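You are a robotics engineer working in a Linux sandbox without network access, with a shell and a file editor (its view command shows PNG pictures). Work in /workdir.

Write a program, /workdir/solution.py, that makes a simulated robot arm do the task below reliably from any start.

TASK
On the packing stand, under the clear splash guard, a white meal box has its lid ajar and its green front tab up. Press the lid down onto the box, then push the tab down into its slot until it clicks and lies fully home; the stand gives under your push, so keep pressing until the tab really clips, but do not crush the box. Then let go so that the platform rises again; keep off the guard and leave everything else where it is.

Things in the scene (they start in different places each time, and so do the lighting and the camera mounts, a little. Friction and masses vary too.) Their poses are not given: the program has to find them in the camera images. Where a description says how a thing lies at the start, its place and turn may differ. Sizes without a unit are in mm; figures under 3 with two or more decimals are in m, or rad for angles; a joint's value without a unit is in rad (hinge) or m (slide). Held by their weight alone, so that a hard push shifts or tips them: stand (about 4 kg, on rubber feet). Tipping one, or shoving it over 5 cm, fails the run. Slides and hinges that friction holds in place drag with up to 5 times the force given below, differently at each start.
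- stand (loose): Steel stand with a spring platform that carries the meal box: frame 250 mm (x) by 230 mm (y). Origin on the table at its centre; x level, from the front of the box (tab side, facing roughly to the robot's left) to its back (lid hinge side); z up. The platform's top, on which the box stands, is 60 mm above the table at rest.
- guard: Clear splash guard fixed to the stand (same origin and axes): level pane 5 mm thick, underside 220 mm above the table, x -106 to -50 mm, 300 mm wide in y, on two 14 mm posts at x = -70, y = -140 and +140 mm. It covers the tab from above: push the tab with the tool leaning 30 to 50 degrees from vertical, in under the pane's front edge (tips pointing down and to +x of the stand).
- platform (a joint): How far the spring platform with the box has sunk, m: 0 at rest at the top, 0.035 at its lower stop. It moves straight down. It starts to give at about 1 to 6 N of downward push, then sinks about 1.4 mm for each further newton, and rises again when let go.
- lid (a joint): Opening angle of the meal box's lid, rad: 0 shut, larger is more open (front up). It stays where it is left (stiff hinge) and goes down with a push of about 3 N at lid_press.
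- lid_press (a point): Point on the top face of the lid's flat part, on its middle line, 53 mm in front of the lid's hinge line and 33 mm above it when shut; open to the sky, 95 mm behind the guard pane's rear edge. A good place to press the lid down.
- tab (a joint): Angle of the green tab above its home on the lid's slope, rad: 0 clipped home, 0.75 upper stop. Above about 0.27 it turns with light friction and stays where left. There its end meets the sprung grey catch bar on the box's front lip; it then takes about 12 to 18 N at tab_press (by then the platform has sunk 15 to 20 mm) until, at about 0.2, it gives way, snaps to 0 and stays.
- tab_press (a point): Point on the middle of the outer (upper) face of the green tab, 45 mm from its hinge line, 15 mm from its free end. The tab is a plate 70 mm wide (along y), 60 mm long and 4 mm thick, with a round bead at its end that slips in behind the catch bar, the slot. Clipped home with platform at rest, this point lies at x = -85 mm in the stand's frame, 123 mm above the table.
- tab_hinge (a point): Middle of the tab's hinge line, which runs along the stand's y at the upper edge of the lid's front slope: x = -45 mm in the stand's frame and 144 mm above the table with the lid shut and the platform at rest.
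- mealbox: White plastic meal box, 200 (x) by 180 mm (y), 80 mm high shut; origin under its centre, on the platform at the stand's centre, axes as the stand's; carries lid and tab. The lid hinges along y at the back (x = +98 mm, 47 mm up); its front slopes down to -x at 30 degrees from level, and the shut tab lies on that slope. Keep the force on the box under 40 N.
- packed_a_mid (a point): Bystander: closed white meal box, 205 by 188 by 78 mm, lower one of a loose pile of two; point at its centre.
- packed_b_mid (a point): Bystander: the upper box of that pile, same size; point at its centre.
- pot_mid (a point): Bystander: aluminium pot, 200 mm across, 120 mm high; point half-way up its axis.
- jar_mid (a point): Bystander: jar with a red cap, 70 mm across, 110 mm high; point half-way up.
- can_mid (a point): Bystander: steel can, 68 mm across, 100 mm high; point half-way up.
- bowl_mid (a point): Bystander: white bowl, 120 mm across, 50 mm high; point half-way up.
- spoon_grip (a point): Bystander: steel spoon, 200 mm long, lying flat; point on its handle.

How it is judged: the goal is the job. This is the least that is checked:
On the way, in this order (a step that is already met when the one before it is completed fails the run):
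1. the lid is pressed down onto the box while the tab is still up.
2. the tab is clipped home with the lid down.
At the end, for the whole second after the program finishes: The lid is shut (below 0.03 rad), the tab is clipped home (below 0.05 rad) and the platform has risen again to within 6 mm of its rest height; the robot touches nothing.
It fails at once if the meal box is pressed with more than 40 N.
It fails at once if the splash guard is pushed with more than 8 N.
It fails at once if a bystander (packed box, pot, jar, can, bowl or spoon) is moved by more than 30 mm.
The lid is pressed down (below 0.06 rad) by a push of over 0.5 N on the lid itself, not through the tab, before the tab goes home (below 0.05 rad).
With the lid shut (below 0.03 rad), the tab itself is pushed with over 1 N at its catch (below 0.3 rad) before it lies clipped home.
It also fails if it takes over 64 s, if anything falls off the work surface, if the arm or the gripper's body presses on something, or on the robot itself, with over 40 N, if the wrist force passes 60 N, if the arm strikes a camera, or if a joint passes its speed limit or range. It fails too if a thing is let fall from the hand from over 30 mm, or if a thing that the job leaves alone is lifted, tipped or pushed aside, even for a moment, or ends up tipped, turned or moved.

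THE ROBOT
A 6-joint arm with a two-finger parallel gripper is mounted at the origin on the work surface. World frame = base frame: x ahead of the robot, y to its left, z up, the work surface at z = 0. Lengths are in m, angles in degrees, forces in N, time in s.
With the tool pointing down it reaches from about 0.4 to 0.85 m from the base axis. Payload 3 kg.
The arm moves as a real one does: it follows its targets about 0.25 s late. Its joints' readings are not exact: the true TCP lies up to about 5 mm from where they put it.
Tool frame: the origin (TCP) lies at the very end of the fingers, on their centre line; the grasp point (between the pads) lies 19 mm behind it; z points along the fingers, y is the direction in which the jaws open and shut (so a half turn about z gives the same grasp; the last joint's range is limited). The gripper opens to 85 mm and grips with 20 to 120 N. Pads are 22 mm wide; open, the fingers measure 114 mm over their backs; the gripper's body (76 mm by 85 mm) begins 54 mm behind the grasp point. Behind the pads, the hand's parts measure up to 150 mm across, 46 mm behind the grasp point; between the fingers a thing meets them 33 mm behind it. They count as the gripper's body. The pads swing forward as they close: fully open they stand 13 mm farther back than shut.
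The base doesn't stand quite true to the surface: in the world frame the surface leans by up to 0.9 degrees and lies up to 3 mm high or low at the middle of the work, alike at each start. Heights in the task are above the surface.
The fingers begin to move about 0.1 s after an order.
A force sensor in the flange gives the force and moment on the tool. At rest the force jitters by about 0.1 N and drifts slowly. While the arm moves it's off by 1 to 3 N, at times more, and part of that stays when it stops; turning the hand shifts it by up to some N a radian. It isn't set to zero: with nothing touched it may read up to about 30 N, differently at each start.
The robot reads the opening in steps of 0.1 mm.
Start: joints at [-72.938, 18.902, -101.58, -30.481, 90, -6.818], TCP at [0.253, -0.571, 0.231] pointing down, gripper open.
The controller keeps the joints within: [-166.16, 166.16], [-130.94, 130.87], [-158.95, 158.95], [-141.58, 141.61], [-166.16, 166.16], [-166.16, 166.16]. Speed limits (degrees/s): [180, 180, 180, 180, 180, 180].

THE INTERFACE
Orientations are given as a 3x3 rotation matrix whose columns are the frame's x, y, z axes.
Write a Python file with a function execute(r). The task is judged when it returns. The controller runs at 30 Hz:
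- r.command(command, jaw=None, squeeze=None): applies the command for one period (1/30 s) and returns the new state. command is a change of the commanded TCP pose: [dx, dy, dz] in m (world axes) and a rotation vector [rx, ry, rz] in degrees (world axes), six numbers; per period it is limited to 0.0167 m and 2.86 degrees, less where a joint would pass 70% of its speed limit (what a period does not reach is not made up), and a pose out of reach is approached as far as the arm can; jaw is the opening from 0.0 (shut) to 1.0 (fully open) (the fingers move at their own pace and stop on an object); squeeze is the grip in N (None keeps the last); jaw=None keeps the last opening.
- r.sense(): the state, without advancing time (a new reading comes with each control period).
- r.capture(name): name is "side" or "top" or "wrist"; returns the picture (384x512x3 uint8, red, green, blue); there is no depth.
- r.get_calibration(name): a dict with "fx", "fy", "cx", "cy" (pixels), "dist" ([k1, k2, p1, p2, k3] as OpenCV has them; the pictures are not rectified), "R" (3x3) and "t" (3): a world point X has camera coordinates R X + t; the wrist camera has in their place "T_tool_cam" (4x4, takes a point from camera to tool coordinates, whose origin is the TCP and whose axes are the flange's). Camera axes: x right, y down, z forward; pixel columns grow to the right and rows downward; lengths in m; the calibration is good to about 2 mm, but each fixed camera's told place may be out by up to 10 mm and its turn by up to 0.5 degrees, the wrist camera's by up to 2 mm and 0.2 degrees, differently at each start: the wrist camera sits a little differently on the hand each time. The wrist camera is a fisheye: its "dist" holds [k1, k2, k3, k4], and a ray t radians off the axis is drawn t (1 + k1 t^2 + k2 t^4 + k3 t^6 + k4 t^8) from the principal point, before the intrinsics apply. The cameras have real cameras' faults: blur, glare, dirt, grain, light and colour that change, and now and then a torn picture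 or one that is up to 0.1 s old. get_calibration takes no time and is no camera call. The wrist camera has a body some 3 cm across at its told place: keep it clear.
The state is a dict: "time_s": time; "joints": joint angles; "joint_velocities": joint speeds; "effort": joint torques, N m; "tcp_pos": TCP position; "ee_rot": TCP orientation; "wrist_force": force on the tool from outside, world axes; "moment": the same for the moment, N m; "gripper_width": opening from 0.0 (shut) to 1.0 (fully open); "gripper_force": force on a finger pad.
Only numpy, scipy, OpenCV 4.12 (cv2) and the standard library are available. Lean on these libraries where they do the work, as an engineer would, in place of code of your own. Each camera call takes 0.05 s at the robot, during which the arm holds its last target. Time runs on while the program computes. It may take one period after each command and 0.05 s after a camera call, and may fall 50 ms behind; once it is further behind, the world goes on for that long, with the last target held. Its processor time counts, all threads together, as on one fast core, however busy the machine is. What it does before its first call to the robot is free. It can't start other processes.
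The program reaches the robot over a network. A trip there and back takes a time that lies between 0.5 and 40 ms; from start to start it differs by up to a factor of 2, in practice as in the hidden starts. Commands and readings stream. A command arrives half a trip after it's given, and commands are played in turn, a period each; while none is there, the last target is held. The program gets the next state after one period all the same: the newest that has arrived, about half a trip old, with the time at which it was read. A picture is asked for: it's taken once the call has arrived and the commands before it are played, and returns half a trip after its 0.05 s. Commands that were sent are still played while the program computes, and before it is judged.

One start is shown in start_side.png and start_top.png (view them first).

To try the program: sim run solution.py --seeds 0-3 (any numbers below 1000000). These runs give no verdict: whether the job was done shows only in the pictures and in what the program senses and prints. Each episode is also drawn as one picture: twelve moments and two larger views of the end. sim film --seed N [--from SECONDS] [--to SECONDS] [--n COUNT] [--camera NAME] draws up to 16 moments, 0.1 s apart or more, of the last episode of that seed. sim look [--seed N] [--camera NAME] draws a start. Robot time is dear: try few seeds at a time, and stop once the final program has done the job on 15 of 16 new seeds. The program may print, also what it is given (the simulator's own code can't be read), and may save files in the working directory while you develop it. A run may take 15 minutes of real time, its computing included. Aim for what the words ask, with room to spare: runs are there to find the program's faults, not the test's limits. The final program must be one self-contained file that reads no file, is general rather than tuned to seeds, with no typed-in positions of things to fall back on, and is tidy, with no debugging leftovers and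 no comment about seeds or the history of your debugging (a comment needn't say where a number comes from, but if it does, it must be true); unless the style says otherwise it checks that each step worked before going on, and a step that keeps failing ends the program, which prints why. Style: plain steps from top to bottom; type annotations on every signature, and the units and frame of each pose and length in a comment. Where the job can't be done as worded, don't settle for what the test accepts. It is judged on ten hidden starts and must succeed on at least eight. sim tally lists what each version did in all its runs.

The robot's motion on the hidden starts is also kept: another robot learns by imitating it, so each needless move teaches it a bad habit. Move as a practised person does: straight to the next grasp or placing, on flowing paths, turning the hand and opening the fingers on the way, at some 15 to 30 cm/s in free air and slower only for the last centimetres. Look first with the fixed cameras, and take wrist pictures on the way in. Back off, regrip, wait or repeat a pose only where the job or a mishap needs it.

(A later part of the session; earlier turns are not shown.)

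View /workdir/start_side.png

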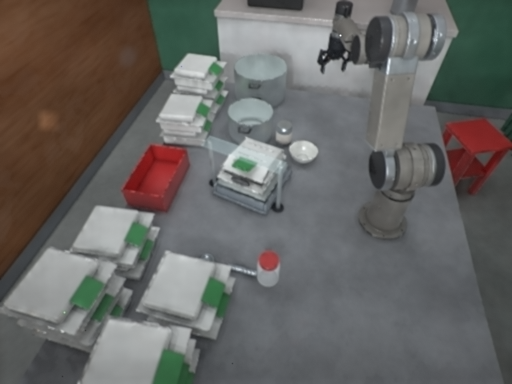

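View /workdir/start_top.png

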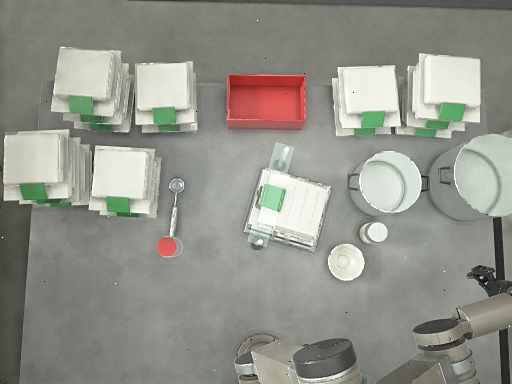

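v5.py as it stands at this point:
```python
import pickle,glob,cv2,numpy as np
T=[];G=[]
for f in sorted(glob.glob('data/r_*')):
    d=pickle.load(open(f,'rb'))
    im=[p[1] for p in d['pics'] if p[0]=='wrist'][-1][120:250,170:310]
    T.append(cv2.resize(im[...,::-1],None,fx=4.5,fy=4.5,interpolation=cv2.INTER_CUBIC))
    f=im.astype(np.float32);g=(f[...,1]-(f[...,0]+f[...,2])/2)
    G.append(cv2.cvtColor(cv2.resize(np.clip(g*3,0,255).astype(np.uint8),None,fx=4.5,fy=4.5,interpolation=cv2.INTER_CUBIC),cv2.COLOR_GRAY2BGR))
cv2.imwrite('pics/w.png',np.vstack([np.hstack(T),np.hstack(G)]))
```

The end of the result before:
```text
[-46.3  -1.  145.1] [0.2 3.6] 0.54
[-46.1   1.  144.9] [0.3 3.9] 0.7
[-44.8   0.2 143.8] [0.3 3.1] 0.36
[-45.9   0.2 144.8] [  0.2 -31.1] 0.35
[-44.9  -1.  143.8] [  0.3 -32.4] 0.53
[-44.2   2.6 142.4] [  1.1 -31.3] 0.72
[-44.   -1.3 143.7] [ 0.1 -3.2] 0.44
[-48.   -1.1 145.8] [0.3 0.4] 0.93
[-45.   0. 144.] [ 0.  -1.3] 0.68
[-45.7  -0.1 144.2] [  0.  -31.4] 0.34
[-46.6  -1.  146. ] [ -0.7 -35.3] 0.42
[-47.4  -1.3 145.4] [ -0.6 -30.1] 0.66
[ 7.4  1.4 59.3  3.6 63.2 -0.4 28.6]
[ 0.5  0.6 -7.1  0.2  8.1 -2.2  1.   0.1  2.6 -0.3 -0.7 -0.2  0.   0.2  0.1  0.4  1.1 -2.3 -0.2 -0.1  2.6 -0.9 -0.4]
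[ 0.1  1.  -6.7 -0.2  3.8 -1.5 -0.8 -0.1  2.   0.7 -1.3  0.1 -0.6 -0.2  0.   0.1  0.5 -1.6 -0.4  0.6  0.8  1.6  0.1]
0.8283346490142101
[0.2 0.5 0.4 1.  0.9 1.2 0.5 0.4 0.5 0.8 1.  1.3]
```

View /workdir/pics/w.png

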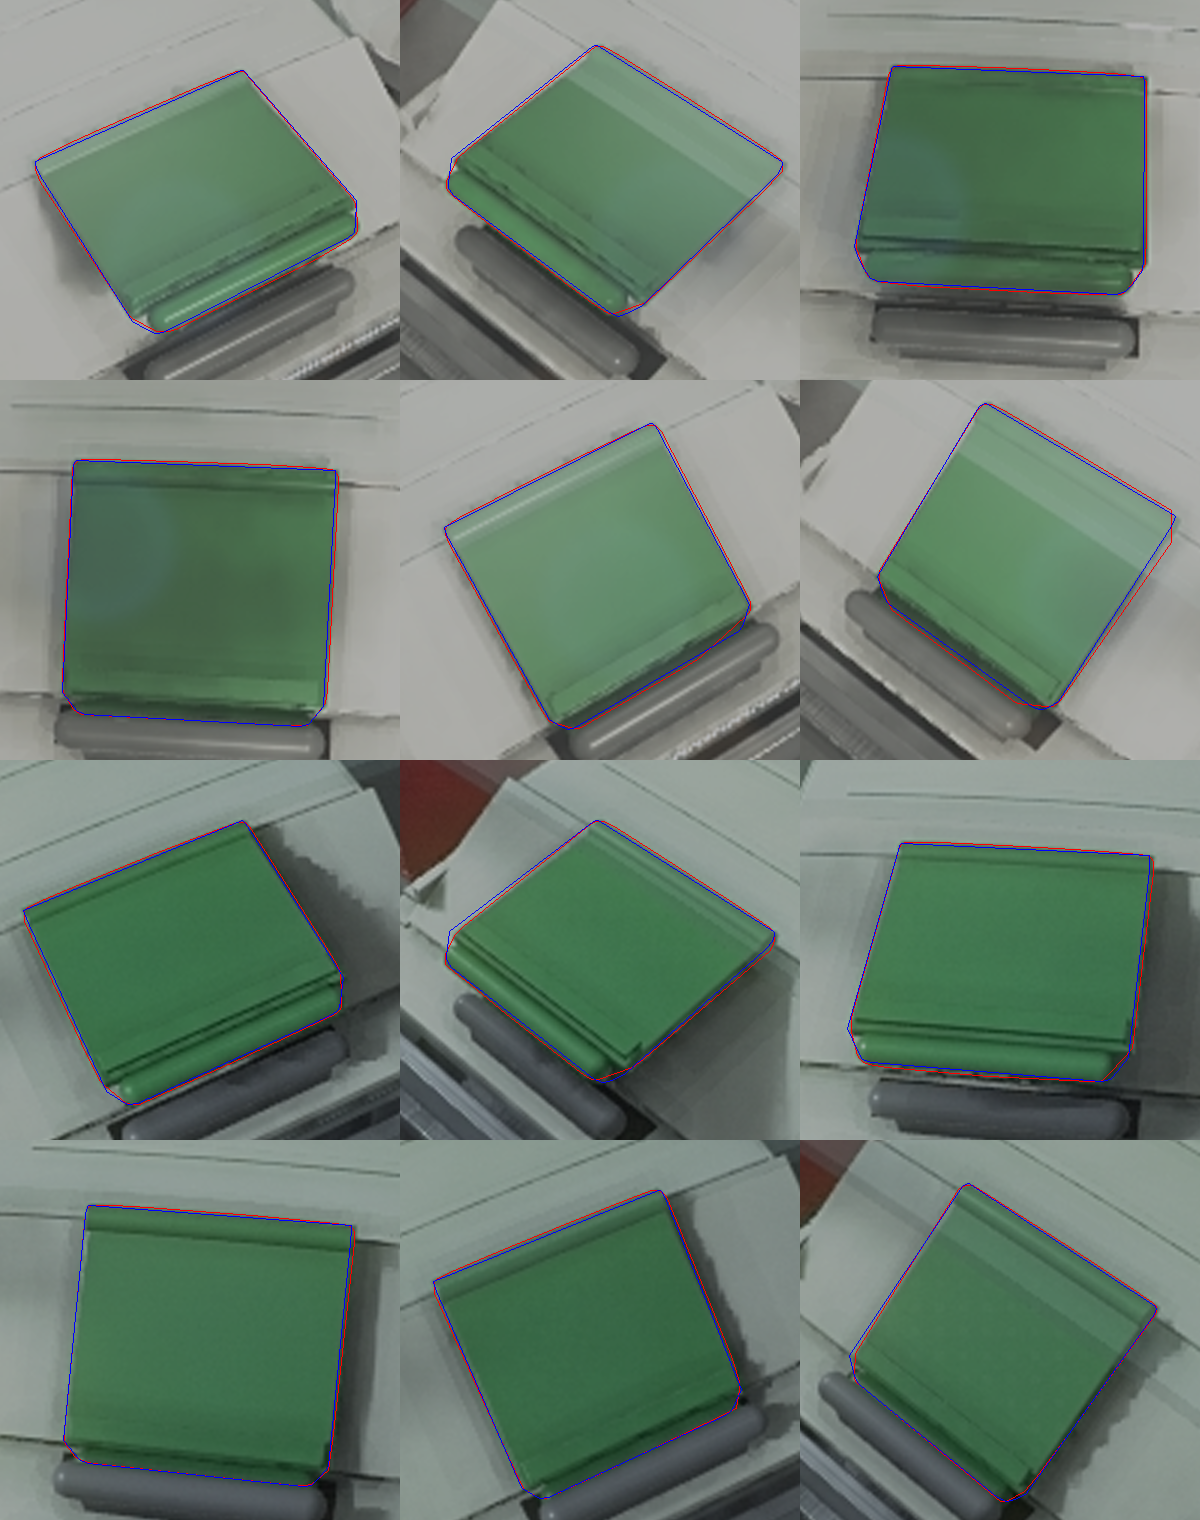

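```bash
cd /workdir; mv data/r_* old/; cat > solution.py <<'E'
"""Press a meal box's lid shut, then clip its green tab home under the splash guard.

Units: m, rad, N and s, unless a name or comment says otherwise.
World frame: the robot's base frame, z up.
Stand frame: origin on the table under the box's centre, x from the tab to the lid's hinge, z up.
Hand pose: [x, y, z, yaw, lean]: the TCP in the world frame, the turn about world z, and the
    lean of the fingers from straight down towards the yaw direction.
Tab pose: [x, y, z, yaw, slope]: the middle of the tab's hinge line in the world frame, the
    stand's turn about world z, and the rise of the tab's free end above level.
"""
from dataclasses import dataclass
from typing import Any, Iterator

import cv2
import numpy as np
from scipy.interpolate import BSpline, PchipInterpolator
from scipy.optimize import least_squares
from scipy.spatial.transform import Rotation

Array = np.ndarray

# The box: points in m in the stand frame, with the platform at rest.
TAB_HINGE = np.array([-0.045, 0.0, 0.144])       # lid shut
TAB_HINGE_AJAR = np.array([-0.039, 0.0, 0.162])  # lid ajar by about 0.13 rad
TAB_HOME_SLOPE = np.radians(-30.0)               # rad, slope of the clipped tab
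PLATFORM_GIVE = 0.0014                           # m that the platform sinks per N

# The hand.
PERIOD = 1 / 30                # s per command
JAW = 0.03                     # share of the full opening: the fingers act as one pusher
LEAN = np.radians(48.0)        # rad from vertical, to reach in under the guard
TIP_HALF_WIDTH = 0.011         # m from the TCP to the fingertips' lower edge
FREE_SPEED = 0.28              # m/s in free air
PUSH_SPEED = 0.035             # m/s when pushing
RELEASE_SPEED = 0.06           # m/s while the platform rises under the fingers
ACCELERATION = 0.7             # m/s^2, along and across a path
TURN_RADIUS = 0.22             # m of path length that one rad of turning counts for
LOOK = (-0.170, 0.195)         # m, stand x and z of the TCP: sees the tab under the pane's edge

# The pushes.
LID_FORCES = (12.0, 18.0)      # N downward at which the first and second lid push stop
LID_SLANT = -0.3               # m along stand x per m down: follows the lid's arc
TAB_SLANT = 0.1                # m along stand x per m down: follows the tab's arc
CATCH_FORCE = 8.0              # N downward: above this the tab rests on its catch
CLICK_TRAVEL = 0.008           # m that the tab must give beyond the catch to count as clicked
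MAX_DOWN_FORCE = 24.0          # N downward
MAX_FORCE = 30.0               # N in any direction
TAB_TRIES = 3


class StepFailed(Exception):
    """A step did not work; the message says why."""


def about_z(yaw: float) -> Array:
    """Rotation matrix for a turn of yaw (rad) about z."""
    return Rotation.from_euler("z", yaw).as_matrix()


@dataclass
class Stand:
    """Where the stand is."""

    origin: Array  # m, world frame
    yaw: float     # rad about world z

    @staticmethod
    def from_tab(tab: Array, hinge: Array) -> "Stand":
        """The stand that puts its point hinge (m, stand frame) at the tab pose."""
        return Stand(tab[:3] - about_z(tab[3]) @ hinge, float(tab[3]))

    def to_world(self, points: Array) -> Array:
        """Points in m, from the stand frame to the world frame."""
        return points @ about_z(self.yaw).T + self.origin

    def hand(self, x: float, z: float, lean: float = 0.0) -> Array:
        """Hand pose with the TCP at x, z (m, stand frame) on the stand's middle plane."""
        return np.r_[self.to_world(np.array([x, 0.0, z])), self.yaw, lean]

    def downward(self, slant: float) -> Array:
        """Change of hand pose for 1 m down and slant m along the stand's x."""
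        return np.r_[about_z(self.yaw) @ [slant, 0.0, -1.0], 0.0, 0.0]


# ---------------------------------------------------------------- seeing

class View:
    """A picture, with the pose and lens of the camera that took it."""

    def __init__(self, r: Any, name: str) -> None:
        self.image = cv2.medianBlur(r.capture(name), 3)
        cal = r.get_calibration(name)
        self.matrix = np.array([[cal["fx"], 0, cal["cx"]], [0, cal["fy"], cal["cy"]], [0, 0, 1]])
        self.dist = np.asarray(cal["dist"], float)
        # A world point X (m) has the camera coordinates rot @ X + shift.
        if name == "wrist":
            state = r.sense()
            tool_cam = np.asarray(cal["T_tool_cam"])
            self.lens = cv2.fisheye
            self.rot = (state["ee_rot"] @ tool_cam[:3, :3]).T
            self.shift = -self.rot @ (state["tcp_pos"] + state["ee_rot"] @ tool_cam[:3, 3])
        else:
            self.lens = cv2
            self.rot, self.shift = np.asarray(cal["R"]), np.asarray(cal["t"])

    def project(self, points: Array) -> Array:
        """Pixels of points (m, world frame)."""
        return self.lens.projectPoints(points.reshape(-1, 1, 3), cv2.Rodrigues(self.rot)[0],
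                                       self.shift, self.matrix, self.dist)[0][:, 0]

    def undistort(self, pixels: Array) -> Array:
        """Camera x/z and y/z of the rays through pixels."""
        return self.lens.undistortPoints(pixels.reshape(-1, 1, 2).astype(float),
                                         self.matrix, self.dist)[:, 0]

    def at_height(self, pixels: Array, height: float) -> Array:
        """Points (m, world frame) where the rays through pixels reach world z = height (m)."""
        rays = np.c_[self.undistort(pixels), np.ones(len(pixels))] @ self.rot
        eye = -self.rot.T @ self.shift
        return eye + rays * (height - eye[2]) / rays[:, 2:]

    def brightness(self, points: Array) -> Array:
        """Grey levels seen at points (m, world frame)."""
        rows, columns = self.image.shape[:2]
        u, v = np.clip(np.round(self.project(points)), 0, [columns - 1, rows - 1]).astype(int).T
        return self.image[v, u].mean(axis=1)


def green_patches(view: View, min_area: float) -> list[Array]:
    """Outlines (pixels) of the green patches that cover at least min_area pixels."""
    grey = np.median(view.image[::8, ::8].reshape(-1, 3), axis=0) + 1.0
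    red, green, blue = cv2.split(view.image * (grey.mean() / grey).astype(np.float32))
    mask = (green - np.maximum(red, blue) > 0.1 * (green + 10.0)).astype(np.uint8)
    mask = cv2.morphologyEx(mask, cv2.MORPH_OPEN, np.ones((3, 3), np.uint8))
    contours, _ = cv2.findContours(mask, cv2.RETR_EXTERNAL, cv2.CHAIN_APPROX_NONE)
    return [c[:, 0] for c in contours if cv2.contourArea(c) >= min_area]


def sharp_outline(view: View, patch: Array) -> Array:
    """Convex outline (sub-pixel) of a green patch, drawn at half the local contrast."""
    zoom = 3

    def square(pixels: int) -> Array:
        return np.ones((pixels * zoom + 1, pixels * zoom + 1), np.uint8)

    margin = int(np.ptp(patch, axis=0).max()) // 7 + 2
    low, high = np.maximum(patch.min(axis=0) - margin, 0), patch.max(axis=0) + margin + 1
    crop = view.image[low[1]:high[1], low[0]:high[0]].astype(np.float32) + 1.0
    rim = np.vstack([crop[0], crop[-1], crop[:, 0], crop[:, -1]])
    crop /= np.median(rim / rim.mean(axis=1, keepdims=True), axis=0)  # the lid around is white
    green = crop[..., 1] - (crop[..., 0] + crop[..., 2]) / 2
    floor = 0.22 * np.percentile(green, 85)
    green = cv2.resize(cv2.GaussianBlur(green, (0, 0), 0.6), None, fx=zoom, fy=zoom)
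    mask = (green > np.maximum(0.5 * cv2.dilate(green, square(4)), floor)).astype(np.uint8)
    mask = cv2.morphologyEx(mask, cv2.MORPH_OPEN, square(2))
    mask = cv2.morphologyEx(mask, cv2.MORPH_CLOSE, square(4))
    contours, _ = cv2.findContours(mask, cv2.RETR_EXTERNAL, cv2.CHAIN_APPROX_SIMPLE)
    if not contours:
        return patch
    return (cv2.convexHull(max(contours, key=cv2.contourArea))[:, 0] + 0.5) / zoom - 0.5 + low


def tab_shape() -> Array:
    """Points that span the level tab (m, from the middle of its hinge, stand axes)."""
    angles = np.linspace(0, 2 * np.pi, 16, endpoint=False)
    ring = np.c_[np.cos(angles), np.zeros(16), np.sin(angles)]
    plate = [[-0.060, 0.035, 0.002], [-0.060, 0.035, -0.002]]
    knuckle = 0.003 * ring + [0.0, 0.035, 0.0]
    bead = [0.004 * np.cos(a) * ring + [-0.062, 0.029 + 0.004 * np.sin(a), -0.003]
            for a in (0.0, 0.6, 1.2)]
    half = np.vstack([plate, knuckle, *bead])
    return np.vstack([half, half * [1, -1, 1]])


TAB_SHAPE = tab_shape()


def tab_points(tab: Array) -> Array:
    """The points (m, world frame) that span a tab at the given tab pose."""
    return Rotation.from_euler("ZY", tab[3:]).apply(TAB_SHAPE) + tab[:3]


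def fit_tab(view: View, patch: Array, guess: Array, spread: Array) -> tuple[Array, float]:
    """Tab pose that best explains a green patch, and the misfit (rms, pixels).

    Model and patch are compared by how far they reach in 32 directions of the picture.
    guess is a tab pose, and spread (m and rad) says how far off it may be.
    """
    angles = np.linspace(0, 2 * np.pi, 32, endpoint=False)
    directions = view.matrix[0, 0] * np.array([np.cos(angles), np.sin(angles)])
    seen = (view.undistort(sharp_outline(view, patch)) @ directions).max(axis=0)

    def misfit(tab: Array) -> Array:
        points = tab_points(tab) @ view.rot.T + view.shift
        reach = (points[:, :2] / points[:, 2:] @ directions).max(axis=0)
        return np.r_[reach - seen, (tab - guess) / spread]

    fit = least_squares(misfit, guess, x_scale=[0.01, 0.01, 0.01, 0.1, 0.1],
                        loss="soft_l1", ftol=1e-4, max_nfev=25)
    return fit.x, float(np.sqrt(np.mean(fit.fun[:len(seen)] ** 2)))


def guess_tab(view: View, patch: Array) -> Array:
    """Rough tab pose for a patch, taken as a raised tab that faces the robot's left."""
    points = view.at_height(patch, TAB_HINGE_AJAR[2])
    centre, _, degrees = cv2.minAreaRect(points[:, :2].astype(np.float32))
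    yaw = np.radians((degrees + 45.0) % 90.0 - 135.0)
    hinge = np.r_[centre, TAB_HINGE_AJAR[2]] - about_z(yaw) @ [TAB_SHAPE[:, 0].min() / 2, 0, 0]
    return np.r_[hinge, yaw, 0.15]


def lid_contrast(view: View, tab: Array) -> float:
    """How many times brighter the lid behind this tab pose is than the table round the box."""
    stand = Stand.from_tab(tab, TAB_HINGE_AJAR)
    steps = np.linspace(-1, 1, 7)
    # m, stand frame
    lid = [[0.025 + 0.04 * a, 0.055 * b, 0.15] for a in steps for b in steps]
    around = [[0.04 + 0.06 * a, y, 0.06] for a in steps for y in (-0.14, 0.14)]
    around += [[0.145, 0.1 * b, 0.06] for b in steps]
    inside = np.percentile(view.brightness(stand.to_world(np.array(lid))), 15)
    outside = np.percentile(view.brightness(stand.to_world(np.array(around))), 80)
    return float(inside / (outside + 1.0))


def find_stand(r: Any) -> Stand:
    """Find the stand with a fixed camera: of all green tabs, the one with a lid to its right."""
    for name in ("top", "top", "side", "top", "side"):
        view = View(r, name)
        patches = green_patches(view, min_area=100)
        if not patches:
            continue
        guesses = [guess_tab(view, patch) for patch in patches]
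        contrasts = [lid_contrast(view, guess) for guess in guesses]
        best = int(np.argmax(contrasts))
        spread = np.array([0.05, 0.05, 0.002, 0.5, 0.03])  # m and rad
        tab, misfit = fit_tab(view, patches[best], guesses[best], spread)
        if contrasts[best] > 1.05 and misfit < 1.5:
            return Stand.from_tab(np.r_[tab[:2], TAB_HINGE_AJAR[2], tab[3:]], TAB_HINGE_AJAR)
    raise StepFailed("the fixed cameras do not show the meal box on its stand")


def measure_tab(r: Any, stand: Stand) -> Array:
    """Tab pose from the wrist camera, with the hand at rest in front of the guard."""
    guess = np.r_[stand.to_world(TAB_HINGE), stand.yaw, TAB_HOME_SLOPE / 2]
    spread = np.array([0.1, 0.1, 0.1, 1.0, 1.0])  # m and rad
    best, best_misfit = guess, np.inf
    for _ in range(4):
        view = View(r, "wrist")
        patches = green_patches(view, min_area=1500)
        if not patches:
            continue
        expected = view.project(tab_points(guess)).mean(axis=0)
        patch = min(patches, key=lambda p: np.linalg.norm(p.mean(axis=0) - expected))
        tab, misfit = fit_tab(view, patch, guess, spread)
        if misfit < best_misfit and np.linalg.norm(tab[:3] - guess[:3]) < 0.05:
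            best, best_misfit = tab, misfit
        if best_misfit < 1.0:
            break
    if best_misfit > 2.5:
        raise StepFailed("the wrist camera does not show the tab clearly")
    return best


# ---------------------------------------------------------------- moving

def tool_rotation(pose: Array) -> Rotation:
    """Tool orientation (world frame) of a hand pose; the wrist camera is on the upper side."""
    return Rotation.from_euler("ZYX", [pose[3], -pose[4], np.pi])


class Arm:
    """Streams hand poses to the robot and keeps its newest state."""

    def __init__(self, r: Any) -> None:
        self.r = r
        self.state = r.sense()
        x_axis = self.state["ee_rot"][:, 0]
        # The commanded hand pose.
        self.pose = np.r_[self.state["tcp_pos"], np.arctan2(x_axis[1], x_axis[0]), 0.0]

    def step(self, pose: Array) -> None:
        """Command a hand pose for one period."""
        turn = (tool_rotation(pose) * tool_rotation(self.pose).inv()).as_rotvec(degrees=True)
        self.state = self.r.command(np.r_[pose[:3] - self.pose[:3], turn], jaw=JAW, squeeze=40.0)
        self.pose = pose

    def sweep(self, corners: list[Array], speed: float = FREE_SPEED,
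              start_speed: float = 0.0, end_speed: float = 0.0) -> None:
        """Move on a smooth curve inside the corners (hand poses) to the last one; speeds in m/s."""
        controls = np.vstack([self.pose, *corners])
        degree = min(3, len(corners))
        knots = np.r_[[0] * degree, np.linspace(0, 1, len(controls) - degree + 1), [1] * degree]
        poses = BSpline(knots, controls, degree)(np.linspace(0, 1, 200))
        chords = np.diff(poses * [1, 1, 1, TURN_RADIUS, TURN_RADIUS], axis=0)
        lengths = np.linalg.norm(chords, axis=1) + 1e-9
        bends = np.linalg.norm(np.diff(chords / lengths[:, None], axis=0), axis=1) / lengths[1:]
        limits = np.minimum(speed, np.sqrt(ACCELERATION / (bends + 1e-6)))
        limits = np.r_[start_speed, limits, end_speed]
        # At each point, the highest speed from which every other point's limit can be met.
        along = np.r_[0.0, np.cumsum(lengths)]
        speeds = np.sqrt(limits ** 2 + 2 * ACCELERATION * abs(along[:, None] - along)).min(axis=1)
        times = np.r_[0.0, np.cumsum(2 * lengths / (speeds[1:] + speeds[:-1]))]
        ticks = np.linspace(0, times[-1], int(np.ceil(times[-1] / PERIOD)) + 1)
        for pose in PchipInterpolator(times, poses)(ticks[1:]):
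            self.step(pose)

    def settle(self) -> None:
        """Let the arm catch up with its target, and go on from where it really is."""
        for _ in range(20):
            self.step(self.pose)
            if np.linalg.norm(self.state["tcp_pos"] - self.pose[:3]) < 0.0015:
                break
        self.pose = np.r_[self.state["tcp_pos"], self.pose[3:]]

    def push(self, direction: Array, lowest: float) -> Iterator[tuple[float, float]]:
        """Push along direction, yielding the TCP's world z (m) and the downward force (N).

        Ends at a force limit, or when the target reaches world z = lowest (m). The sensor's zero
        comes from the first periods, in which the lagging hand is still in free air.
        """
        heights, forces = [], []
        down = 0.0
        while self.pose[2] > lowest:
            speed = np.interp(down, [14.0, 22.0], [PUSH_SPEED, PUSH_SPEED / 3])
            self.step(self.pose + direction * speed * PERIOD)
            heights.append(self.state["tcp_pos"][2])
            forces.append(self.state["wrist_force"])
            if len(forces) < 7:
                continue
            force = np.median(forces[-3:], axis=0) - np.median(forces[:6], axis=0)
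            down = float(force[2])
            yield float(heights[-2]), down
            if down > MAX_DOWN_FORCE or np.linalg.norm(force) > MAX_FORCE:
                return

    def release(self, direction: Array, down: float) -> None:
        """Back up against direction until a platform loaded with down (N) has risen again."""
        rise = PLATFORM_GIVE * max(down, 0.0) + 0.008  # m, including the target's lead
        for _ in range(int(np.ceil(rise / (RELEASE_SPEED * PERIOD)))):
            self.step(self.pose - direction * RELEASE_SPEED * PERIOD)


# ---------------------------------------------------------------- the steps
# The numbers given to stand.hand are x and z in m in the stand frame, and the lean in rad.

def over_guard(stand: Stand) -> list[Array]:
    """Corners (hand poses) of the arc from above the lid to the front of the guard."""
    return [stand.hand(0.035, 0.275, 0.1 * LEAN), stand.hand(-0.070, 0.275, 0.6 * LEAN),
            stand.hand(-0.165, 0.272, LEAN)]


def press_lid(arm: Arm, stand: Stand, way_in: list[Array], force: float) -> None:
    """Come in by the corners way_in, press the lid with force (N), and go round the guard."""
    arm.sweep([*way_in, stand.hand(0.066, 0.205), stand.hand(0.053, 0.163)], end_speed=PUSH_SPEED)
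    down = 0.0
    for _, down in arm.push(stand.downward(LID_SLANT), lowest=stand.origin[2] + 0.098):
        if down > force:
            break
    arm.release(stand.downward(0.0), down)
    arm.sweep([stand.hand(0.038, 0.200), *over_guard(stand), stand.hand(*LOOK, LEAN)],
              start_speed=RELEASE_SPEED)
    arm.settle()
    if down < CATCH_FORCE:
        raise StepFailed("the fingers did not meet the lid")


def shut_lid(r: Any, arm: Arm, stand: Stand) -> Array:
    """Press the lid until the tab's hinge is seen at its shut height; returns the tab pose."""
    way_in = [stand.hand(0.100, 0.280)]
    for force in LID_FORCES:
        press_lid(arm, stand, way_in, force)
        tab = measure_tab(r, stand)
        gap = tab[2] - TAB_HINGE[2]  # m
        if gap < 0.008:
            return tab
        stand = Stand.from_tab(tab, TAB_HINGE + [0.0, 0.0, gap])
        way_in = over_guard(stand)[::-1]
    raise StepFailed(f"the lid stays open by {gap * 1000:.0f} mm at the tab's hinge")


def press_tab(arm: Arm, stand: Stand, slope: float) -> bool:
    """Push down a tab that stands at slope (rad) and back out; returns whether it clicked."""
    # TCP (m, stand frame) at which the fingertips' lower edge meets the tab's upper face.
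    reach = 0.049  # m in front of the tab's hinge
    x = TAB_HINGE[0] - reach + TIP_HALF_WIDTH * np.cos(LEAN)
    z = TAB_HINGE[2] + reach * np.tan(slope) + 0.002 + TIP_HALF_WIDTH * np.sin(LEAN)
    arm.sweep([stand.hand(x - 0.024, z + 0.020, LEAN), stand.hand(x - 0.004, z + 0.012, LEAN),
               stand.hand(x - 0.001, z + 0.004, LEAN)], speed=0.18, end_speed=PUSH_SPEED)

    # With the platform's sinking taken out, the TCP's height stands still while the tab is on
    # its catch and drops when it clicks. The arm's lag then presses it fully home.
    unloaded: list[float] = []
    down, clicked = 0.0, False
    for height, down in arm.push(stand.downward(TAB_SLANT), lowest=stand.origin[2] + 0.090):
        if unloaded or down > CATCH_FORCE:
            unloaded.append(height + PLATFORM_GIVE * down)
            clicked = np.median(unloaded[:3]) - max(unloaded[-3:]) > CLICK_TRAVEL
            if clicked:
                break
    arm.release(stand.downward(TAB_SLANT), down)
    arm.sweep([stand.hand(x - 0.006, 0.148, LEAN), stand.hand(*LOOK, LEAN)],
              speed=0.2, start_speed=RELEASE_SPEED)
    arm.settle()
    return bool(clicked)


def clip_tab(r: Any, arm: Arm, tab: Array) -> None:
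    """Push the tab (a tab pose) until it lies home, and check that the platform has risen."""
    stand = Stand.from_tab(tab, TAB_HINGE)
    for _ in range(TAB_TRIES):
        clicked = press_tab(arm, stand, tab[4])
        tab = measure_tab(r, stand)
        # An unclipped tab springs back to 0.27 rad; without a click the picture must be clearer.
        if tab[4] - TAB_HOME_SLOPE < (0.19 if clicked else 0.10):
            break
    else:
        raise StepFailed(f"the tab stays {tab[4] - TAB_HOME_SLOPE:.2f} rad above its home")
    sunk = stand.to_world(TAB_HINGE)[2] - tab[2]  # m
    if sunk > 0.006:
        raise StepFailed(f"the platform seems to stay {sunk * 1000:.0f} mm down")


def execute(r: Any) -> None:
    """Find the box, shut its lid, clip its tab and let go."""
    try:
        stand = find_stand(r)
        arm = Arm(r)
        tab = shut_lid(r, arm, stand)
        clip_tab(r, arm, tab)
    except StepFailed as reason:
        print(f"Stopped: {reason}.")
    else:
        print("Done: the lid is shut, the tab is clipped home and the platform is up.")
E
cat > off.py <<'E'
import pickle,glob,time,numpy as np,solution as S
np.set_printoptions(precision=1,suppress=True,linewidth=150)
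class F:
    def __init__(s,ims,cal,st=None): s.ims=ims;s.cal=cal;s.st=st;s.n=[]
    def capture(s,n): s.n.append(n);return s.ims[n]
    def get_calibration(s,n): return s.cal[n]
    def sense(s): return s.st
if __name__=='__main__':
  for f in sorted(glob.glob('data/g_*')):
    d=pickle.load(open(f,'rb'))
    for k in range(2):
      for cam in('top','side'):
        r=F(dict(top=d[cam][k],side=d[cam][k]),dict(top=d['c_'+cam],side=d['c_'+cam]));t=time.time()
        try: s=S.find_stand(r);print(cam,s.origin*1e3,round(np.degrees(s.yaw),1),len(r.n),round(time.time()-t,3),end=' | ')
        except S.StepFailed: print(cam,'fail',end=' | ')
      print()
  for f in sorted(glob.glob('old/r_*')):
    d=pickle.load(open(f,'rb'));s=S.find_stand(F(dict(top=d['pics'][0][1]),d['cal']))
    for n,im,a,b,i in d['pics']:
        if n=='wrist':
            t=time.time();p=S.measure_tab(F(dict(wrist=im),d['cal'],b),s)
            print((p[:3]-s.origin)@S.about_z(s.yaw)*1e3,np.degrees(p[3:]-[s.yaw,0]),round(time.time()-t,3))
    print()
E
python3 off.py
```

```text
top [575.3 -55.8   0. ] -98.7 1 0.037 | side fail | 
top [575.4 -56.3   0. ] -99.0 1 0.021 | side fail | 
top [590.2 103.6   0. ] -86.6 1 0.021 | side fail | 
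top [590.5 103.5   0. ] -86.4 1 0.02 | side fail | 
top [564.9 -90.5   0. ] -104.9 1 0.018 | side fail | 
top [564.8 -90.4   0. ] -105.0 1 0.017 | side fail | 
top [ 613.4 -102.4    0. ] -102.2 1 0.015 | side fail | 
top [ 613.3 -102.3    0. ] -102.2 1 0.023 | side fail | 
top [ 616.1 -128.8    0. ] -71.5 1 0.024 | side fail | 
top [ 616.2 -128.8    0. ] -71.5 1 0.015 | side fail | 
top [507.5 -96.7   0. ] -87.0 1 0.023 | side fail | 
top [507.6 -96.7   0. ] -86.9 1 0.018 | side [516.9 -87.2   0. ] -81.8 1 0.022 | 
top [541.2  29.8  -0. ] -97.6 1 0.02 | side fail | 
top [541.2  29.    0. ] -97.2 1 0.022 | side fail | 
top [604.2  91.3   0. ] -111.4 1 0.024 | side fail | 
top [603.9  91.6  -0. ] -111.7 1 0.024 | side fail | 
[-42.7  -4.4 127.8] [-1.   5.3] 0.02
[-38.1  -4.  136.8] [-0.6  0.2] 0.079
[-37.   -4.  135.8] [-0.3  2. ] 0.095

[-30.9   5.5 138.3] [-1.1 -4.5] 0.021
[-28.    5.9 141.5] [-1.  -3.1] 0.028
[-27.4   5.6 142.2] [-1.1 -3. ] 0.016

[-40.6 -10.3 136.9] [-2.9 -3.6] 0.015
[-37.3 -10.3 140.3] [-2.8  0.8] 0.018
[-37.2 -10.6 141.3] [-3.  2.] 0.05

[-38.8 -11.5 142.9] [-3.3  3.7] 0.014
[-38.3 -10.2 142.7] [-3.3  3.7] 0.012
[-37.1 -10.8 141.5] [-3.3  3. ] 0.016
[-38.3 -10.8 142.5] [ -3.3 -31.2] 0.019
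[-37.6 -11.7 141.6] [ -3.3 -32.5] 0.016
[-37.6 -11.6 143.2] [ -3.3 -28.8] 0.017

[-27.3   4.4 143. ] [-0.9 -2.8] 0.018
[-31.8   3.1 146.1] [-1.7  0.5] 0.017
[-28.3   5.5 143.3] [-1.  -1.2] 0.022
[-29.    5.3 143.6] [ -1.  -31.7] 0.026
[-29.5   4.7 145.1] [ -1.8 -34.2] 0.019
[-31.    3.9 145.1] [ -1.7 -30.6] 0.024
```

```bash
cd /workdir; python3 - <<'E'
s=open('solution.py').read()
a=s.index('def guess_tab');b=s.index('def measure_tab')
s=s[:a]+'''def stand_behind(view: View, patch: Array) -> Stand | None:
    """The stand, if a patch seen from above is its tab; None if the patch has the wrong size."""
    points = view.at_height(patch, TAB_HINGE_AJAR[2])
    centre, sides, degrees = cv2.minAreaRect(points[:, :2].astype(np.float32))  # m, world frame
    if min(sides) < 0.050 or max(sides) > 0.090:
        return None
    yaw = np.radians((degrees + 45.0) % 90.0 - 135.0)  # the tab faces the robot's left
    middle = TAB_HINGE_AJAR + (TAB_SHAPE.min(axis=0) + TAB_SHAPE.max(axis=0)) / 2
    return Stand(np.r_[np.array(centre) - (about_z(yaw) @ middle)[:2], 0.0], float(yaw))


def lid_contrast(view: View, stand: Stand) -> float:
    """How many times brighter the picture is on this stand's lid than round its box."""
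    steps = np.linspace(-1, 1, 7)
    # Sample points in m, stand frame.
    lid = [[0.025 + 0.04 * a, 0.055 * b, 0.15] for a in steps for b in steps]
    around = [[0.04 + 0.06 * a, y, 0.06] for a in steps for y in (-0.14, 0.14)]
    around += [[0.145, 0.1 * b, 0.06] for b in steps]
    inside = np.percentile(view.brightness(stand.to_world(np.array(lid))), 15)
    outside = np.percentile(view.brightness(stand.to_world(np.array(around))), 80)
    return float(inside / (outside + 1.0))


def find_stand(r: Any) -> Stand:
    """Find the stand with the top camera: of all green tabs, the one with a lid to its right."""
    for greenness in GREENNESS_LEVELS:
        view = View(r, "top")
        stands = [stand_behind(view, patch) for patch in green_patches(view, greenness, 150)]
        rated = [(lid_contrast(view, stand), stand) for stand in stands if stand is not None]
        contrast, stand = max(rated, key=lambda pair: pair[0], default=(0.0, None))
        if contrast > 1.05:
            return stand
    raise StepFailed("the top camera does not show the meal box on its stand")


'''+s[b:]
s=s.replace('''def green_patches(view: View, min_area: float) -> list[Array]:
    """Outlines (pixels) of the green patches that cover at least min_area pixels."""''','''def green_patches(view: View, greenness: float, min_area: float) -> list[Array]:
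    """Outlines (pixels) of the patches of at least this greenness and min_area pixels."""''')
s=s.replace("> 0.1 * (green + 10.0)","> greenness * (green + 10.0)")
s=s.replace('''    spread = np.array([0.1, 0.1, 0.1, 1.0, 1.0])  # m and rad
    best, best_misfit = guess, np.inf
    for _ in range(4):''','''    best, best_misfit = guess, np.inf
    for greenness in GREENNESS_LEVELS:''').replace("green_patches(view, min_area=1500)","green_patches(view, greenness, 1500)").replace("fit_tab(view, patch, guess, spread)","fit_tab(view, patch, guess)")
s=s.replace("guess: Array, spread: Array)","guess: Array)").replace('''    guess is a tab pose, and spread (m and rad) says how far off it may be.
''','''    The search starts from the tab pose guess.
''').replace("return np.r_[reach - seen, (tab - guess) / spread]","return reach - seen").replace("fit.fun[:len(seen)] ** 2","fit.fun ** 2")
s=s.replace('''TAB_TRIES = 3
''','''TAB_TRIES = 3

# The share by which a tab pixel's green must exceed its red and blue, for each try at a picture.
GREENNESS_LEVELS = (0.10, 0.10, 0.06, 0.15, 0.04)
''')
s=s.replace('''    @staticmethod
    def from_tab(tab: Array, hinge: Array)''','''    @staticmethod
    def from_tab(tab: Array, hinge: Array)''')
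open('solution.py','w').write(s)
E
python3 off.py | head -34
cat > dev_tail.py <<'E'

_mt=measure_tab; _fs=find_stand; _ft=fit_tab; _pt=press_tab
def fit_tab(*a):
    t,e=_ft(*a); print(f'   misfit {e:.2f}'); return t,e
def find_stand(r):
    s=_fs(r); r.notes['coarse']=(s.origin,s.yaw); print('stand',np.round(s.origin,3),round(np.degrees(s.yaw),1)); return s
def measure_tab(r,s):
    t=_mt(r,s); r.notes.setdefault('tabs',[]).append(t)
    print('tab',np.round(((t[:3]-s.origin)@about_z(s.yaw)-TAB_HINGE)*1e3,1),np.round(np.degrees(t[3:]-[s.yaw,0]),1)); return t
def press_tab(*a):
    c=_pt(*a); print('clicked',c); return c
E
cat > mk.sh <<'E'
cat solution.py dev_tail.py rec.py > dev.py
E
cat > an.py <<'E'
import pickle,glob,sys,numpy as np,cv2,solution as S
np.set_printoptions(precision=1,suppress=True,linewidth=150)
# conservative side profile of the hand (mm: back from tip, half thickness) and camera
al=np.arange(0,200,2.);hf=np.where(al<38,11,np.where(al<73,19.5,38))
H=np.vstack([np.c_[s*hf,0*al,-al] for s in(-1,-.75,-.5,0,.5,.75,1)]+[[[82+15*np.cos(a),18,-142+15*np.sin(a)] for a in np.linspace(0,6.28,12)]])/1e3
T=[];W=[]
for f in sorted(glob.glob('data/r_*'))[-int(sys.argv[1]):]:
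    d=pickle.load(open(f,'rb'))
    if 'tabs' not in d['notes']: print(f,'no tabs');continue
    st=S.Stand.from_tab(d['notes']['tabs'][0],S.TAB_HINGE);R=S.about_z(st.yaw)
    L=[s for _,s in d['log']];P=np.array([(s['tcp_pos']-st.origin)@R for s in L])*1e3
    F=np.array([s['wrist_force'] for s in L])@R;C=[]
    for s in L:
        Q=(H@s['ee_rot'].T+s['tcp_pos']-st.origin)@R*1e3
        C.append(np.linalg.norm(np.maximum(abs(Q-[-78,0,222.5])-[28,150,2.5],0),axis=1).min())
    C=np.array(C);k=[p[4] for p in d['pics'] if p[0]=='wrist'][0]
    i=P[:k,2].argmin();j=k+P[k:,2].argmin()
    f1=F[i-12:i+25]-np.median(F[i-45:i-35],0);f2=F[k:]-np.median(F[k:k+8],0)
    print(f[-12:],'clear lid/over %.0f, tab %.0f at'%(C[:k].min(),C[k:].min()),P[k+C[k:].argmin()],'| lid',P[i],'Fz %.0f |F| %.0f'%(f1[:,2].max(),np.linalg.norm(f1,axis=1).max()),'| tab',P[j],'Fz %.0f |F| %.0f'%(f2[j-k,2],np.linalg.norm(f2,axis=1).max()),'t %.1f'%L[-1]['time_s'])
    if len(sys.argv)>2:
        for n in range(i-40,len(L),2): print(n,round(L[n]['time_s'],2),P[n],F[n]-F[k if n>=k else i-40],round(C[n]))
    w=[p[1][70:262,140:332,::-1] for p in d['pics'] if p[0]=='wrist'];W.append(np.vstack([w[0],w[-1]]))
while len(W)%8 and len(W)>8: W.append(0*W[0])
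cv2.imwrite('pics/w.png',np.vstack([np.hstack(W[i:i+8]) for i in range(0,len(W),8)]))
E
sh mk.sh; sim run dev.py --seeds 3-6; python3 an.py 4; python3 an.py 1 v; python3 an.py 4 >/dev/null
```

View /workdir/pics/w.png

```text
top [571.5 -56.8   0. ] -102.4 1 0.022 | side fail | 
top [569.1 -56.4   0. ] -104.4 1 0.013 | side fail | 
top [586.3 104.4   0. ] -88.9 1 0.012 | side fail | 
top [586.3 104.4   0. ] -88.9 1 0.011 | side fail | 
top [563.6 -90.7   0. ] -106.5 1 0.01 | side fail | 
top [562.5 -90.8   0. ] -107.6 1 0.008 | side fail | 
top [ 612.3 -102.9    0. ] -104.0 1 0.014 | side [605.2 -88.5   0. ] -102.5 4 0.048 | 
top [ 612.3 -102.9    0. ] -104.0 1 0.012 | side fail | 
top [ 616.2 -129.     0. ] -71.9 1 0.012 | side fail | 
top [ 616.3 -129.     0. ] -71.8 1 0.01 | side fail | 
top [507.7 -97.4   0. ] -87.6 1 0.011 | side fail | 
top [507.7 -97.4   0. ] -87.6 1 0.011 | side [514.9 -98.    0. ] -85.9 1 0.01 | 
top [541.6  28.6   0. ] -98.6 1 0.011 | side fail | 
top [540.9  28.6   0. ] -98.3 1 0.009 | side fail | 
top [606.1  90.3   0. ] -110.0 1 0.01 | side fail | 
top [606.1  90.3   0. ] -110.0 1 0.01 | side fail | 
[-43.3  -4.9 127.8] [0.9 5.4] 0.023
[-38.8  -4.3 136.8] [1.3 0.3] 0.095
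[-37.7  -4.2 135.8] [1.6 2. ] 0.101

[-30.2   8.2 138.3] [ 1.1 -4.5] 0.019
[-27.4   8.6 141.5] [ 1.2 -3.1] 0.019
[-26.8   8.4 142.2] [ 1.1 -3. ] 0.015

[-41.7  -9.3 136.9] [ 0.8 -3.5] 0.016
[-38.4  -9.1 140.3] [0.8 0.8] 0.018
[-38.3  -9.4 141.3] [0.7 2. ] 0.02

[-39.8 -10.4 142.9] [0.4 3.7] 0.015
[-39.5  -9.  142.7] [0.4 3.8] 0.019
[-38.2  -9.6 141.5] [0.4 3. ] 0.013
[-39.4  -9.6 142.5] [  0.4 -31.2] 0.013
[-38.6 -10.6 141.6] [  0.3 -32.6] 0.012
[-38.6 -10.4 143.2] [  0.4 -28.8] 0.015
seed 3: ran (11.71 s)
  peaks (forces smoothed over 0.04 s; joint_speed as a share of its limit): {'wrist_N': 20.75, 'joint_speed': 0.31}
  printed:
    stand [ 0.564 -0.091  0.   ] -106.5
       misfit 0.39
    tab [-2.5 -5.8  1.4] [-0.8 -3. ]
    clicked True
       misfit 0.44
    tab [ 1.7 -0.1 -2.8] [  0.  -27.6]
    Done: the lid is shut, the tab is clipped home and the platform is up.
    /workdir/data/r_1799216357630943508.pkl
seed 4: ran (12.07 s)
  peaks (forces smoothed over 0.04 s; joint_speed as a share of its limit): {'wrist_N': 21.55, 'joint_speed': 0.32}
  printed:
    stand [ 0.508 -0.097  0.   ] -87.6
       misfit 0.31
    tab [12.9  4.3 -3.4] [1.4 6. ]
    clicked True
       misfit 0.45
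    tab [-3.9 -0.2  3.8] [ -0.5 -35.7]
    Done: the lid is shut, the tab is clipped home and the platform is up.
    /workdir/data/r_1799216358918130374.pkl
seed 5: ran (11.37 s)
  peaks (forces smoothed over 0.04 s; joint_speed as a share of its limit): {'wrist_N': 23.85, 'joint_speed': 0.27}
  printed:
    stand [ 0.616 -0.129  0.   ] -71.9
       misfit 0.24
    tab [ 6.7 -1.6 -1.3] [1.6 4.2]
    clicked True
       misfit 0.62
    tab [-4.1  0.4  4.1] [  0.2 -22.5]
    Done: the lid is shut, the tab is clipped home and the platform is up.
    /workdir/data/r_1799216356646978508.pkl
seed 6: ran (12.47 s)
  peaks (forces smoothed over 0.04 s; joint_speed as a share of its limit): {'wrist_N': 23.01, 'joint_speed': 0.33}
  printed:
    stand [0.542 0.029 0.   ] -98.6
       misfit 0.34
    tab [ 2.9 -4.1 -0.8] [-1.6 -0.5]
    clicked True
       misfit 0.43
    tab [-3.4 -0.3  3.5] [ -0.2 -36.6]
    Done: the lid is shut, the tab is clipped home and the platform is up.
    /workdir/data/r_1799216357674858359.pkl
seed 3 drawn, picture: /workdir/pics/film_17_3.png
seed 4 drawn, picture: /workdir/pics/film_17_4.png
seed 5 drawn, picture: /workdir/pics/film_17_5.png
seed 6 drawn, picture: /workdir/pics/film_17_6.png
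4 run
46978508.pkl clear lid/over 37, tab 11 at [-87.4   0.9 147.4] | lid [ 37.2  -0.8 124.3] Fz 16 |F| 24 | tab [-87.9  -0.5 137.1] Fz 7 |F| 13 t 10.0
30943508.pkl clear lid/over 36, tab 11 at [-87.    1.1 139.4] | lid [ 46.4   7.6 128.6] Fz 12 |F| 16 | tab [-84.1   1.2 113.3] Fz 12 |F| 22 t 10.3
74858359.pkl clear lid/over 38, tab 11 at [-87.2   1.4 140.3] | lid [ 39.6   7.3 124.1] Fz 17 |F| 24 | tab [-84.2   1.9 111.8] Fz 16 |F| 23 t 11.1
18130374.pkl clear lid/over 38, tab 13 at [-89.3   1.  141.2] | lid [ 31.5  -5.8 129.8] Fz 15 |F| 22 | tab [-86.1   1.5 116.8] Fz 14 |F| 21 t 10.7
18130374.pkl clear lid/over 38, tab 13 at [-89.3   1.  141.2] | lid [ 31.5  -5.8 129.8] Fz 15 |F| 22 | tab [-86.1   1.5 116.8] Fz 14 |F| 21 t 10.7
71 2.47 [ 51.4  -8.6 188.2] [0. 0. 0.] 73
73 2.53 [ 47.4  -7.4 181.8] [-0.7 -1.2 -0. ] 67
75 2.6 [ 44.6  -6.8 176.7] [-0.3 -0.9  0.4] 62
77 2.67 [ 42.4  -6.4 171.9] [ 0.2 -0.6  0.6] 58
79 2.73 [ 40.8  -6.3 167.6] [-0.6 -0.   0.6] 55
81 2.8 [ 39.5  -6.2 163.9] [ 0.  -0.4  0.5] 53
83 2.87 [ 38.5  -6.2 160.6] [-0.1 -0.2 -0. ] 51
85 2.93 [ 37.5  -6.2 157.6] [-0.9 -0.6  0.6] 50
87 3.0 [ 36.6  -6.3 154.9] [-0.4 -0.3 -0.1] 49
89 3.07 [ 35.9  -6.2 152.3] [-0.  -0.2 -0.3] 48
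91 3.13 [ 35.1  -6.2 149.8] [-1.1 -0.6  1. ] 47
93 3.2 [ 34.4  -6.1 147.5] [-4.1 -2.8  6.4] 46
95 3.27 [ 33.5  -6.1 145.1] [-5.4 -2.8  6.6] 45
97 3.33 [ 32.6  -6.  142.7] [-5.9 -2.4  7.1] 45
99 3.4 [ 32.   -6.  140.5] [-2.5 -3.2  8.2] 44
101 3.47 [ 31.9  -5.9 138.4] [ 0.7 -4.9  9. ] 44
103 3.53 [ 31.7  -5.8 136.4] [ 6.  -7.3 11.1] 44
105 3.6 [ 31.7  -5.9 134.3] [ 7.5 -6.1 12.4] 43
107 3.67 [ 31.6  -5.8 132.2] [10.2 -7.6 13.2] 43
109 3.73 [ 31.6  -5.8 130.4] [13.3 -6.7 14.8] 43
111 3.8 [ 31.5  -5.8 129.8] [12.4 -6.2 14.8] 43
113 3.87 [ 31.3  -5.7 129.8] [12.  -5.7 15.1] 43
115 3.93 [ 31.   -5.7 130.3] [15.  -4.6 14.4] 42
117 4.0 [ 30.2  -6.4 131.7] [10.6  7.1 12.5] 42
119 4.07 [ 29.   -7.5 133.5] [ 6.9  7.6 10.9] 41
121 4.13 [ 28.4  -8.1 136.3] [7.2 6.3 9. ] 40
123 4.2 [ 28.   -8.4 139.6] [5.2 4.9 6.5] 40
125 4.27 [ 27.5  -8.9 143.5] [ 0.3 -0.3 -0.9] 39
127 4.33 [ 26.6  -9.6 148.4] [-0.6 -0.1 -1.7] 39
129 4.4 [ 26.   -9.3 156.4] [-0.1 -0.7 -0.4] 38
131 4.47 [ 25.   -8.6 166.8] [-0.3 -0.7 -1. ] 40
133 4.53 [ 23.5  -7.7 179.6] [-0.6  0.5 -1.3] 45
135 4.6 [ 22.3  -7.2 194. ] [ 0.1 -0.3 -1.1] 53
137 4.67 [ 19.9  -6.8 208.5] [-0.7  0.6 -0.4] 53
139 4.73 [ 16.4  -6.6 221.8] [1.1 1.1 0.8] 55
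141 4.8 [ 11.5  -6.5 233.5] [1.1 0.1 1.8] 51
143 4.87 [  5.   -6.4 243.4] [-1.5  1.1  2.2] 47
145 4.93 [ -3.4  -6.2 251.5] [-0.  -1.5  0.5] 43
147 5.0 [-13.3  -5.1 258.8] [-1.1 -0.1  0.7] 41
149 5.07 [-24.4  -3.5 265.2] [-2.1 -0.5 -0.5] 40
151 5.13 [-36.6  -2.2 269.7] [-1.9  0.5  1.1] 41
153 5.2 [-49.7  -1.9 271.6] [-0.5 -0.1 -1. ] 43
155 5.27 [-63.3  -2.1 273.1] [-0.4  1.3  1. ] 44
157 5.33 [-77.2  -3.4 273.5] [-0.2  0.1  1.4] 44
159 5.4 [-91.1  -4.5 272.4] [-1.4 -0.8 -0.1] 42
161 5.47 [-105.    -4.3  271.5] [-1.1 -1.2 -0.3] 41
163 5.53 [-118.6   -3.9  269.5] [-2.1  0.2 -1. ] 44
165 5.6 [-131.5   -3.7  266. ] [-2.7  0.6  0.6] 48
167 5.67 [-143.3   -3.3  260.9] [-1.7  0.5  1.4] 52
169 5.73 [-153.4   -3.1  254.1] [-1.5  1.   1.6] 54
171 5.8 [-161.9   -2.9  245.4] [-2.1  0.4  1.7] 56
173 5.87 [-168.5   -3.   235.3] [-1.8 -0.6 -0.5] 58
175 5.93 [-173.4   -3.4  225.3] [-1.9 -1.3 -1.8] 60
177 6.0 [-177.3   -1.6  218.4] [-2.   0.4  0.1] 64
179 6.07 [-179.6   -0.7  212.2] [-1.9  0.4 -0.6] 66
181 6.13 [-180.9   -0.8  207.1] [-2.6 -0.3 -1. ] 68
183 6.2 [-181.7   -0.8  203.8] [-2.7  0.3  0.2] 69
185 6.27 [-182.1   -0.8  201.9] [-1.8 -0.2  0.2] 69
187 6.33 [-182.4   -0.8  200.7] [-1.5 -0.9  0.5] 70
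189 6.4 [-182.5   -0.8  200.1] [-1.1 -0.3  0.7] 70
191 6.55 [-182.7   -0.8  199.3] [0. 0. 0.] 70
193 6.62 [-182.7   -0.8  199.2] [-0.3 -0.1  0.3] 70
195 6.68 [-182.6   -0.8  199.1] [-0.1 -0.1  0.2] 70
197 6.75 [-182.5   -0.9  198.8] [-0.2  0.4  0.2] 70
199 6.82 [-182.1   -1.   198.1] [-2.   0.3 -0.5] 70
201 6.88 [-178.6   -0.8  196.8] [-1.6  0.7 -0.2] 67
203 6.95 [-172.7   -0.6  194.8] [-1.9  0.6  0.9] 62
205 7.02 [-164.8   -0.2  192.3] [-1.3  1.  -0.1] 55
207 7.08 [-155.6    0.2  189.3] [-0.7  0.2 -1.2] 48
209 7.15 [-145.6    0.6  186. ] [ 0.5  0.1 -0.6] 41
211 7.22 [-135.2    1.   182.5] [ 0.3  0.1 -0.5] 36
213 7.28 [-124.7    1.2  178.7] [-0.6  1.1  0. ] 32
215 7.35 [-115.2    1.4  174.9] [ 0.2  0.5 -0.1] 25
217 7.42 [-107.1    1.3  171.1] [-0.6  0.1 -0.7] 19
219 7.48 [-101.1    1.   167.7] [ 0.  -0.8  0.2] 16
221 7.55 [-97.2   0.8 164.7] [-0.2  0.2  0.6] 16
223 7.62 [-94.8   0.8 162.1] [-4.6 -0.6  6. ] 16
225 7.68 [-93.3   1.  160. ] [-5.3 -0.   6.2] 17
227 7.75 [-92.1   1.  157.6] [-6.4  0.7  6. ] 18
229 7.82 [-91.4   1.  155.3] [-6.5  1.2  6.1] 17
231 7.88 [-91.    1.  152.8] [-7.1  2.2  6.3] 16
233 7.95 [-90.6   1.  150.5] [-8.9  0.5  5.9] 15
235 8.02 [-90.4   0.9 148.1] [-8.1  0.4  5.8] 14
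237 8.08 [-90.    0.9 145.8] [-6.2  0.9  4.9] 14
239 8.15 [-89.7   0.9 143.4] [-4.2  1.2  5.7] 13
241 8.22 [-89.3   1.  141.2] [-8.8  0.2  6.8] 13
243 8.28 [-89.3   1.  138.9] [-10.5  -0.5   8.9] 13
245 8.35 [-89.2   1.1 136.7] [-12.4  -1.2   9.7] 14
247 8.42 [-89.1   1.2 134.5] [-13.4  -2.5  11. ] 15
249 8.48 [-89.    1.3 132.3] [-14.8  -3.1  12.8] 16
251 8.55 [-88.9   1.4 130. ] [-15.2  -3.2  13.3] 17
253 8.62 [-88.7   1.4 127.7] [-14.8  -3.4  15. ] 19
255 8.68 [-88.4   1.5 125.5] [-12.5  -3.3  14.5] 20
257 8.75 [-87.2   1.2 123.4] [ 1.7 -0.5  5. ] 21
259 8.82 [-86.3   1.4 121.6] [-5.3 -1.8 12.4] 22
261 8.88 [-86.2   1.4 119.4] [-8.6 -1.6 14.4] 24
263 8.95 [-86.2   1.5 117.5] [-9.8 -2.2 14.7] 25
265 9.02 [-86.1   1.5 116.8] [-10.   -2.5  14.2] 26
267 9.08 [-86.1   1.5 116.8] [-10.2  -2.5  15.2] 26
269 9.15 [-86.2   1.6 117.7] [-10.2  -2.9  14.4] 25
271 9.22 [-86.1   1.1 119.7] [-10.1   1.3  12.8] 24
273 9.28 [-86.1   0.7 122.5] [-9.5  4.9  9.2] 22
275 9.35 [-86.1   0.3 125.7] [-10.4   8.4   8.7] 19
277 9.42 [-86.   -0.3 128.9] [-8.5  9.5  6.6] 17
279 9.48 [-85.9  -1.7 131.8] [-5.   7.4  5.2] 15
281 9.55 [-86.9  -3.6 134. ] [ 0.2  0.6 -0.4] 14
283 9.62 [-91.1  -3.6 138.5] [ 1.   0.2 -0.6] 16
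285 9.68 [-97.5  -3.2 143.9] [ 0.7 -0.2  0.3] 22
287 9.75 [-105.9   -2.7  149.6] [-0.1  0.4  0.7] 30
289 9.82 [-115.3   -2.2  155.7] [ 0.7  0.5 -0.8] 35
291 9.88 [-125.3   -1.7  162.1] [ 0.4 -1.3  0.6] 39
293 9.95 [-135.1   -1.4  168.3] [ 0.9 -0.5 -0.4] 46
295 10.02 [-144.1   -1.3  174. ] [ 0.2 -0.4 -0.3] 49
297 10.08 [-151.6   -1.4  178.7] [-0.9 -0.9 -0.5] 51
299 10.15 [-157.2   -1.6  182.3] [-0.4 -0.7  0.1] 53
301 10.22 [-161.    -1.8  184.8] [-1.1  0.3  0.1] 55
303 10.28 [-163.8   -1.9  186.7] [ 0.1 -0.4 -0.4] 56
305 10.35 [-165.8   -1.5  188.8] [-0.6  0.  -1.1] 57
307 10.42 [-167.3   -1.   190.6] [-0.6 -0.5 -0.5] 58
309 10.48 [-168.2   -0.8  191.8] [-0.2 -0.2 -0.2] 58
311 10.55 [-168.9   -0.5  192.6] [-0.5 -0.2 -0.4] 59
313 10.62 [-169.3   -0.4  193.1] [-0.6 -0.2 -0.6] 59
315 10.68 [-169.6   -0.3  193.5] [-0.4 -0.2 -0.4] 59
```

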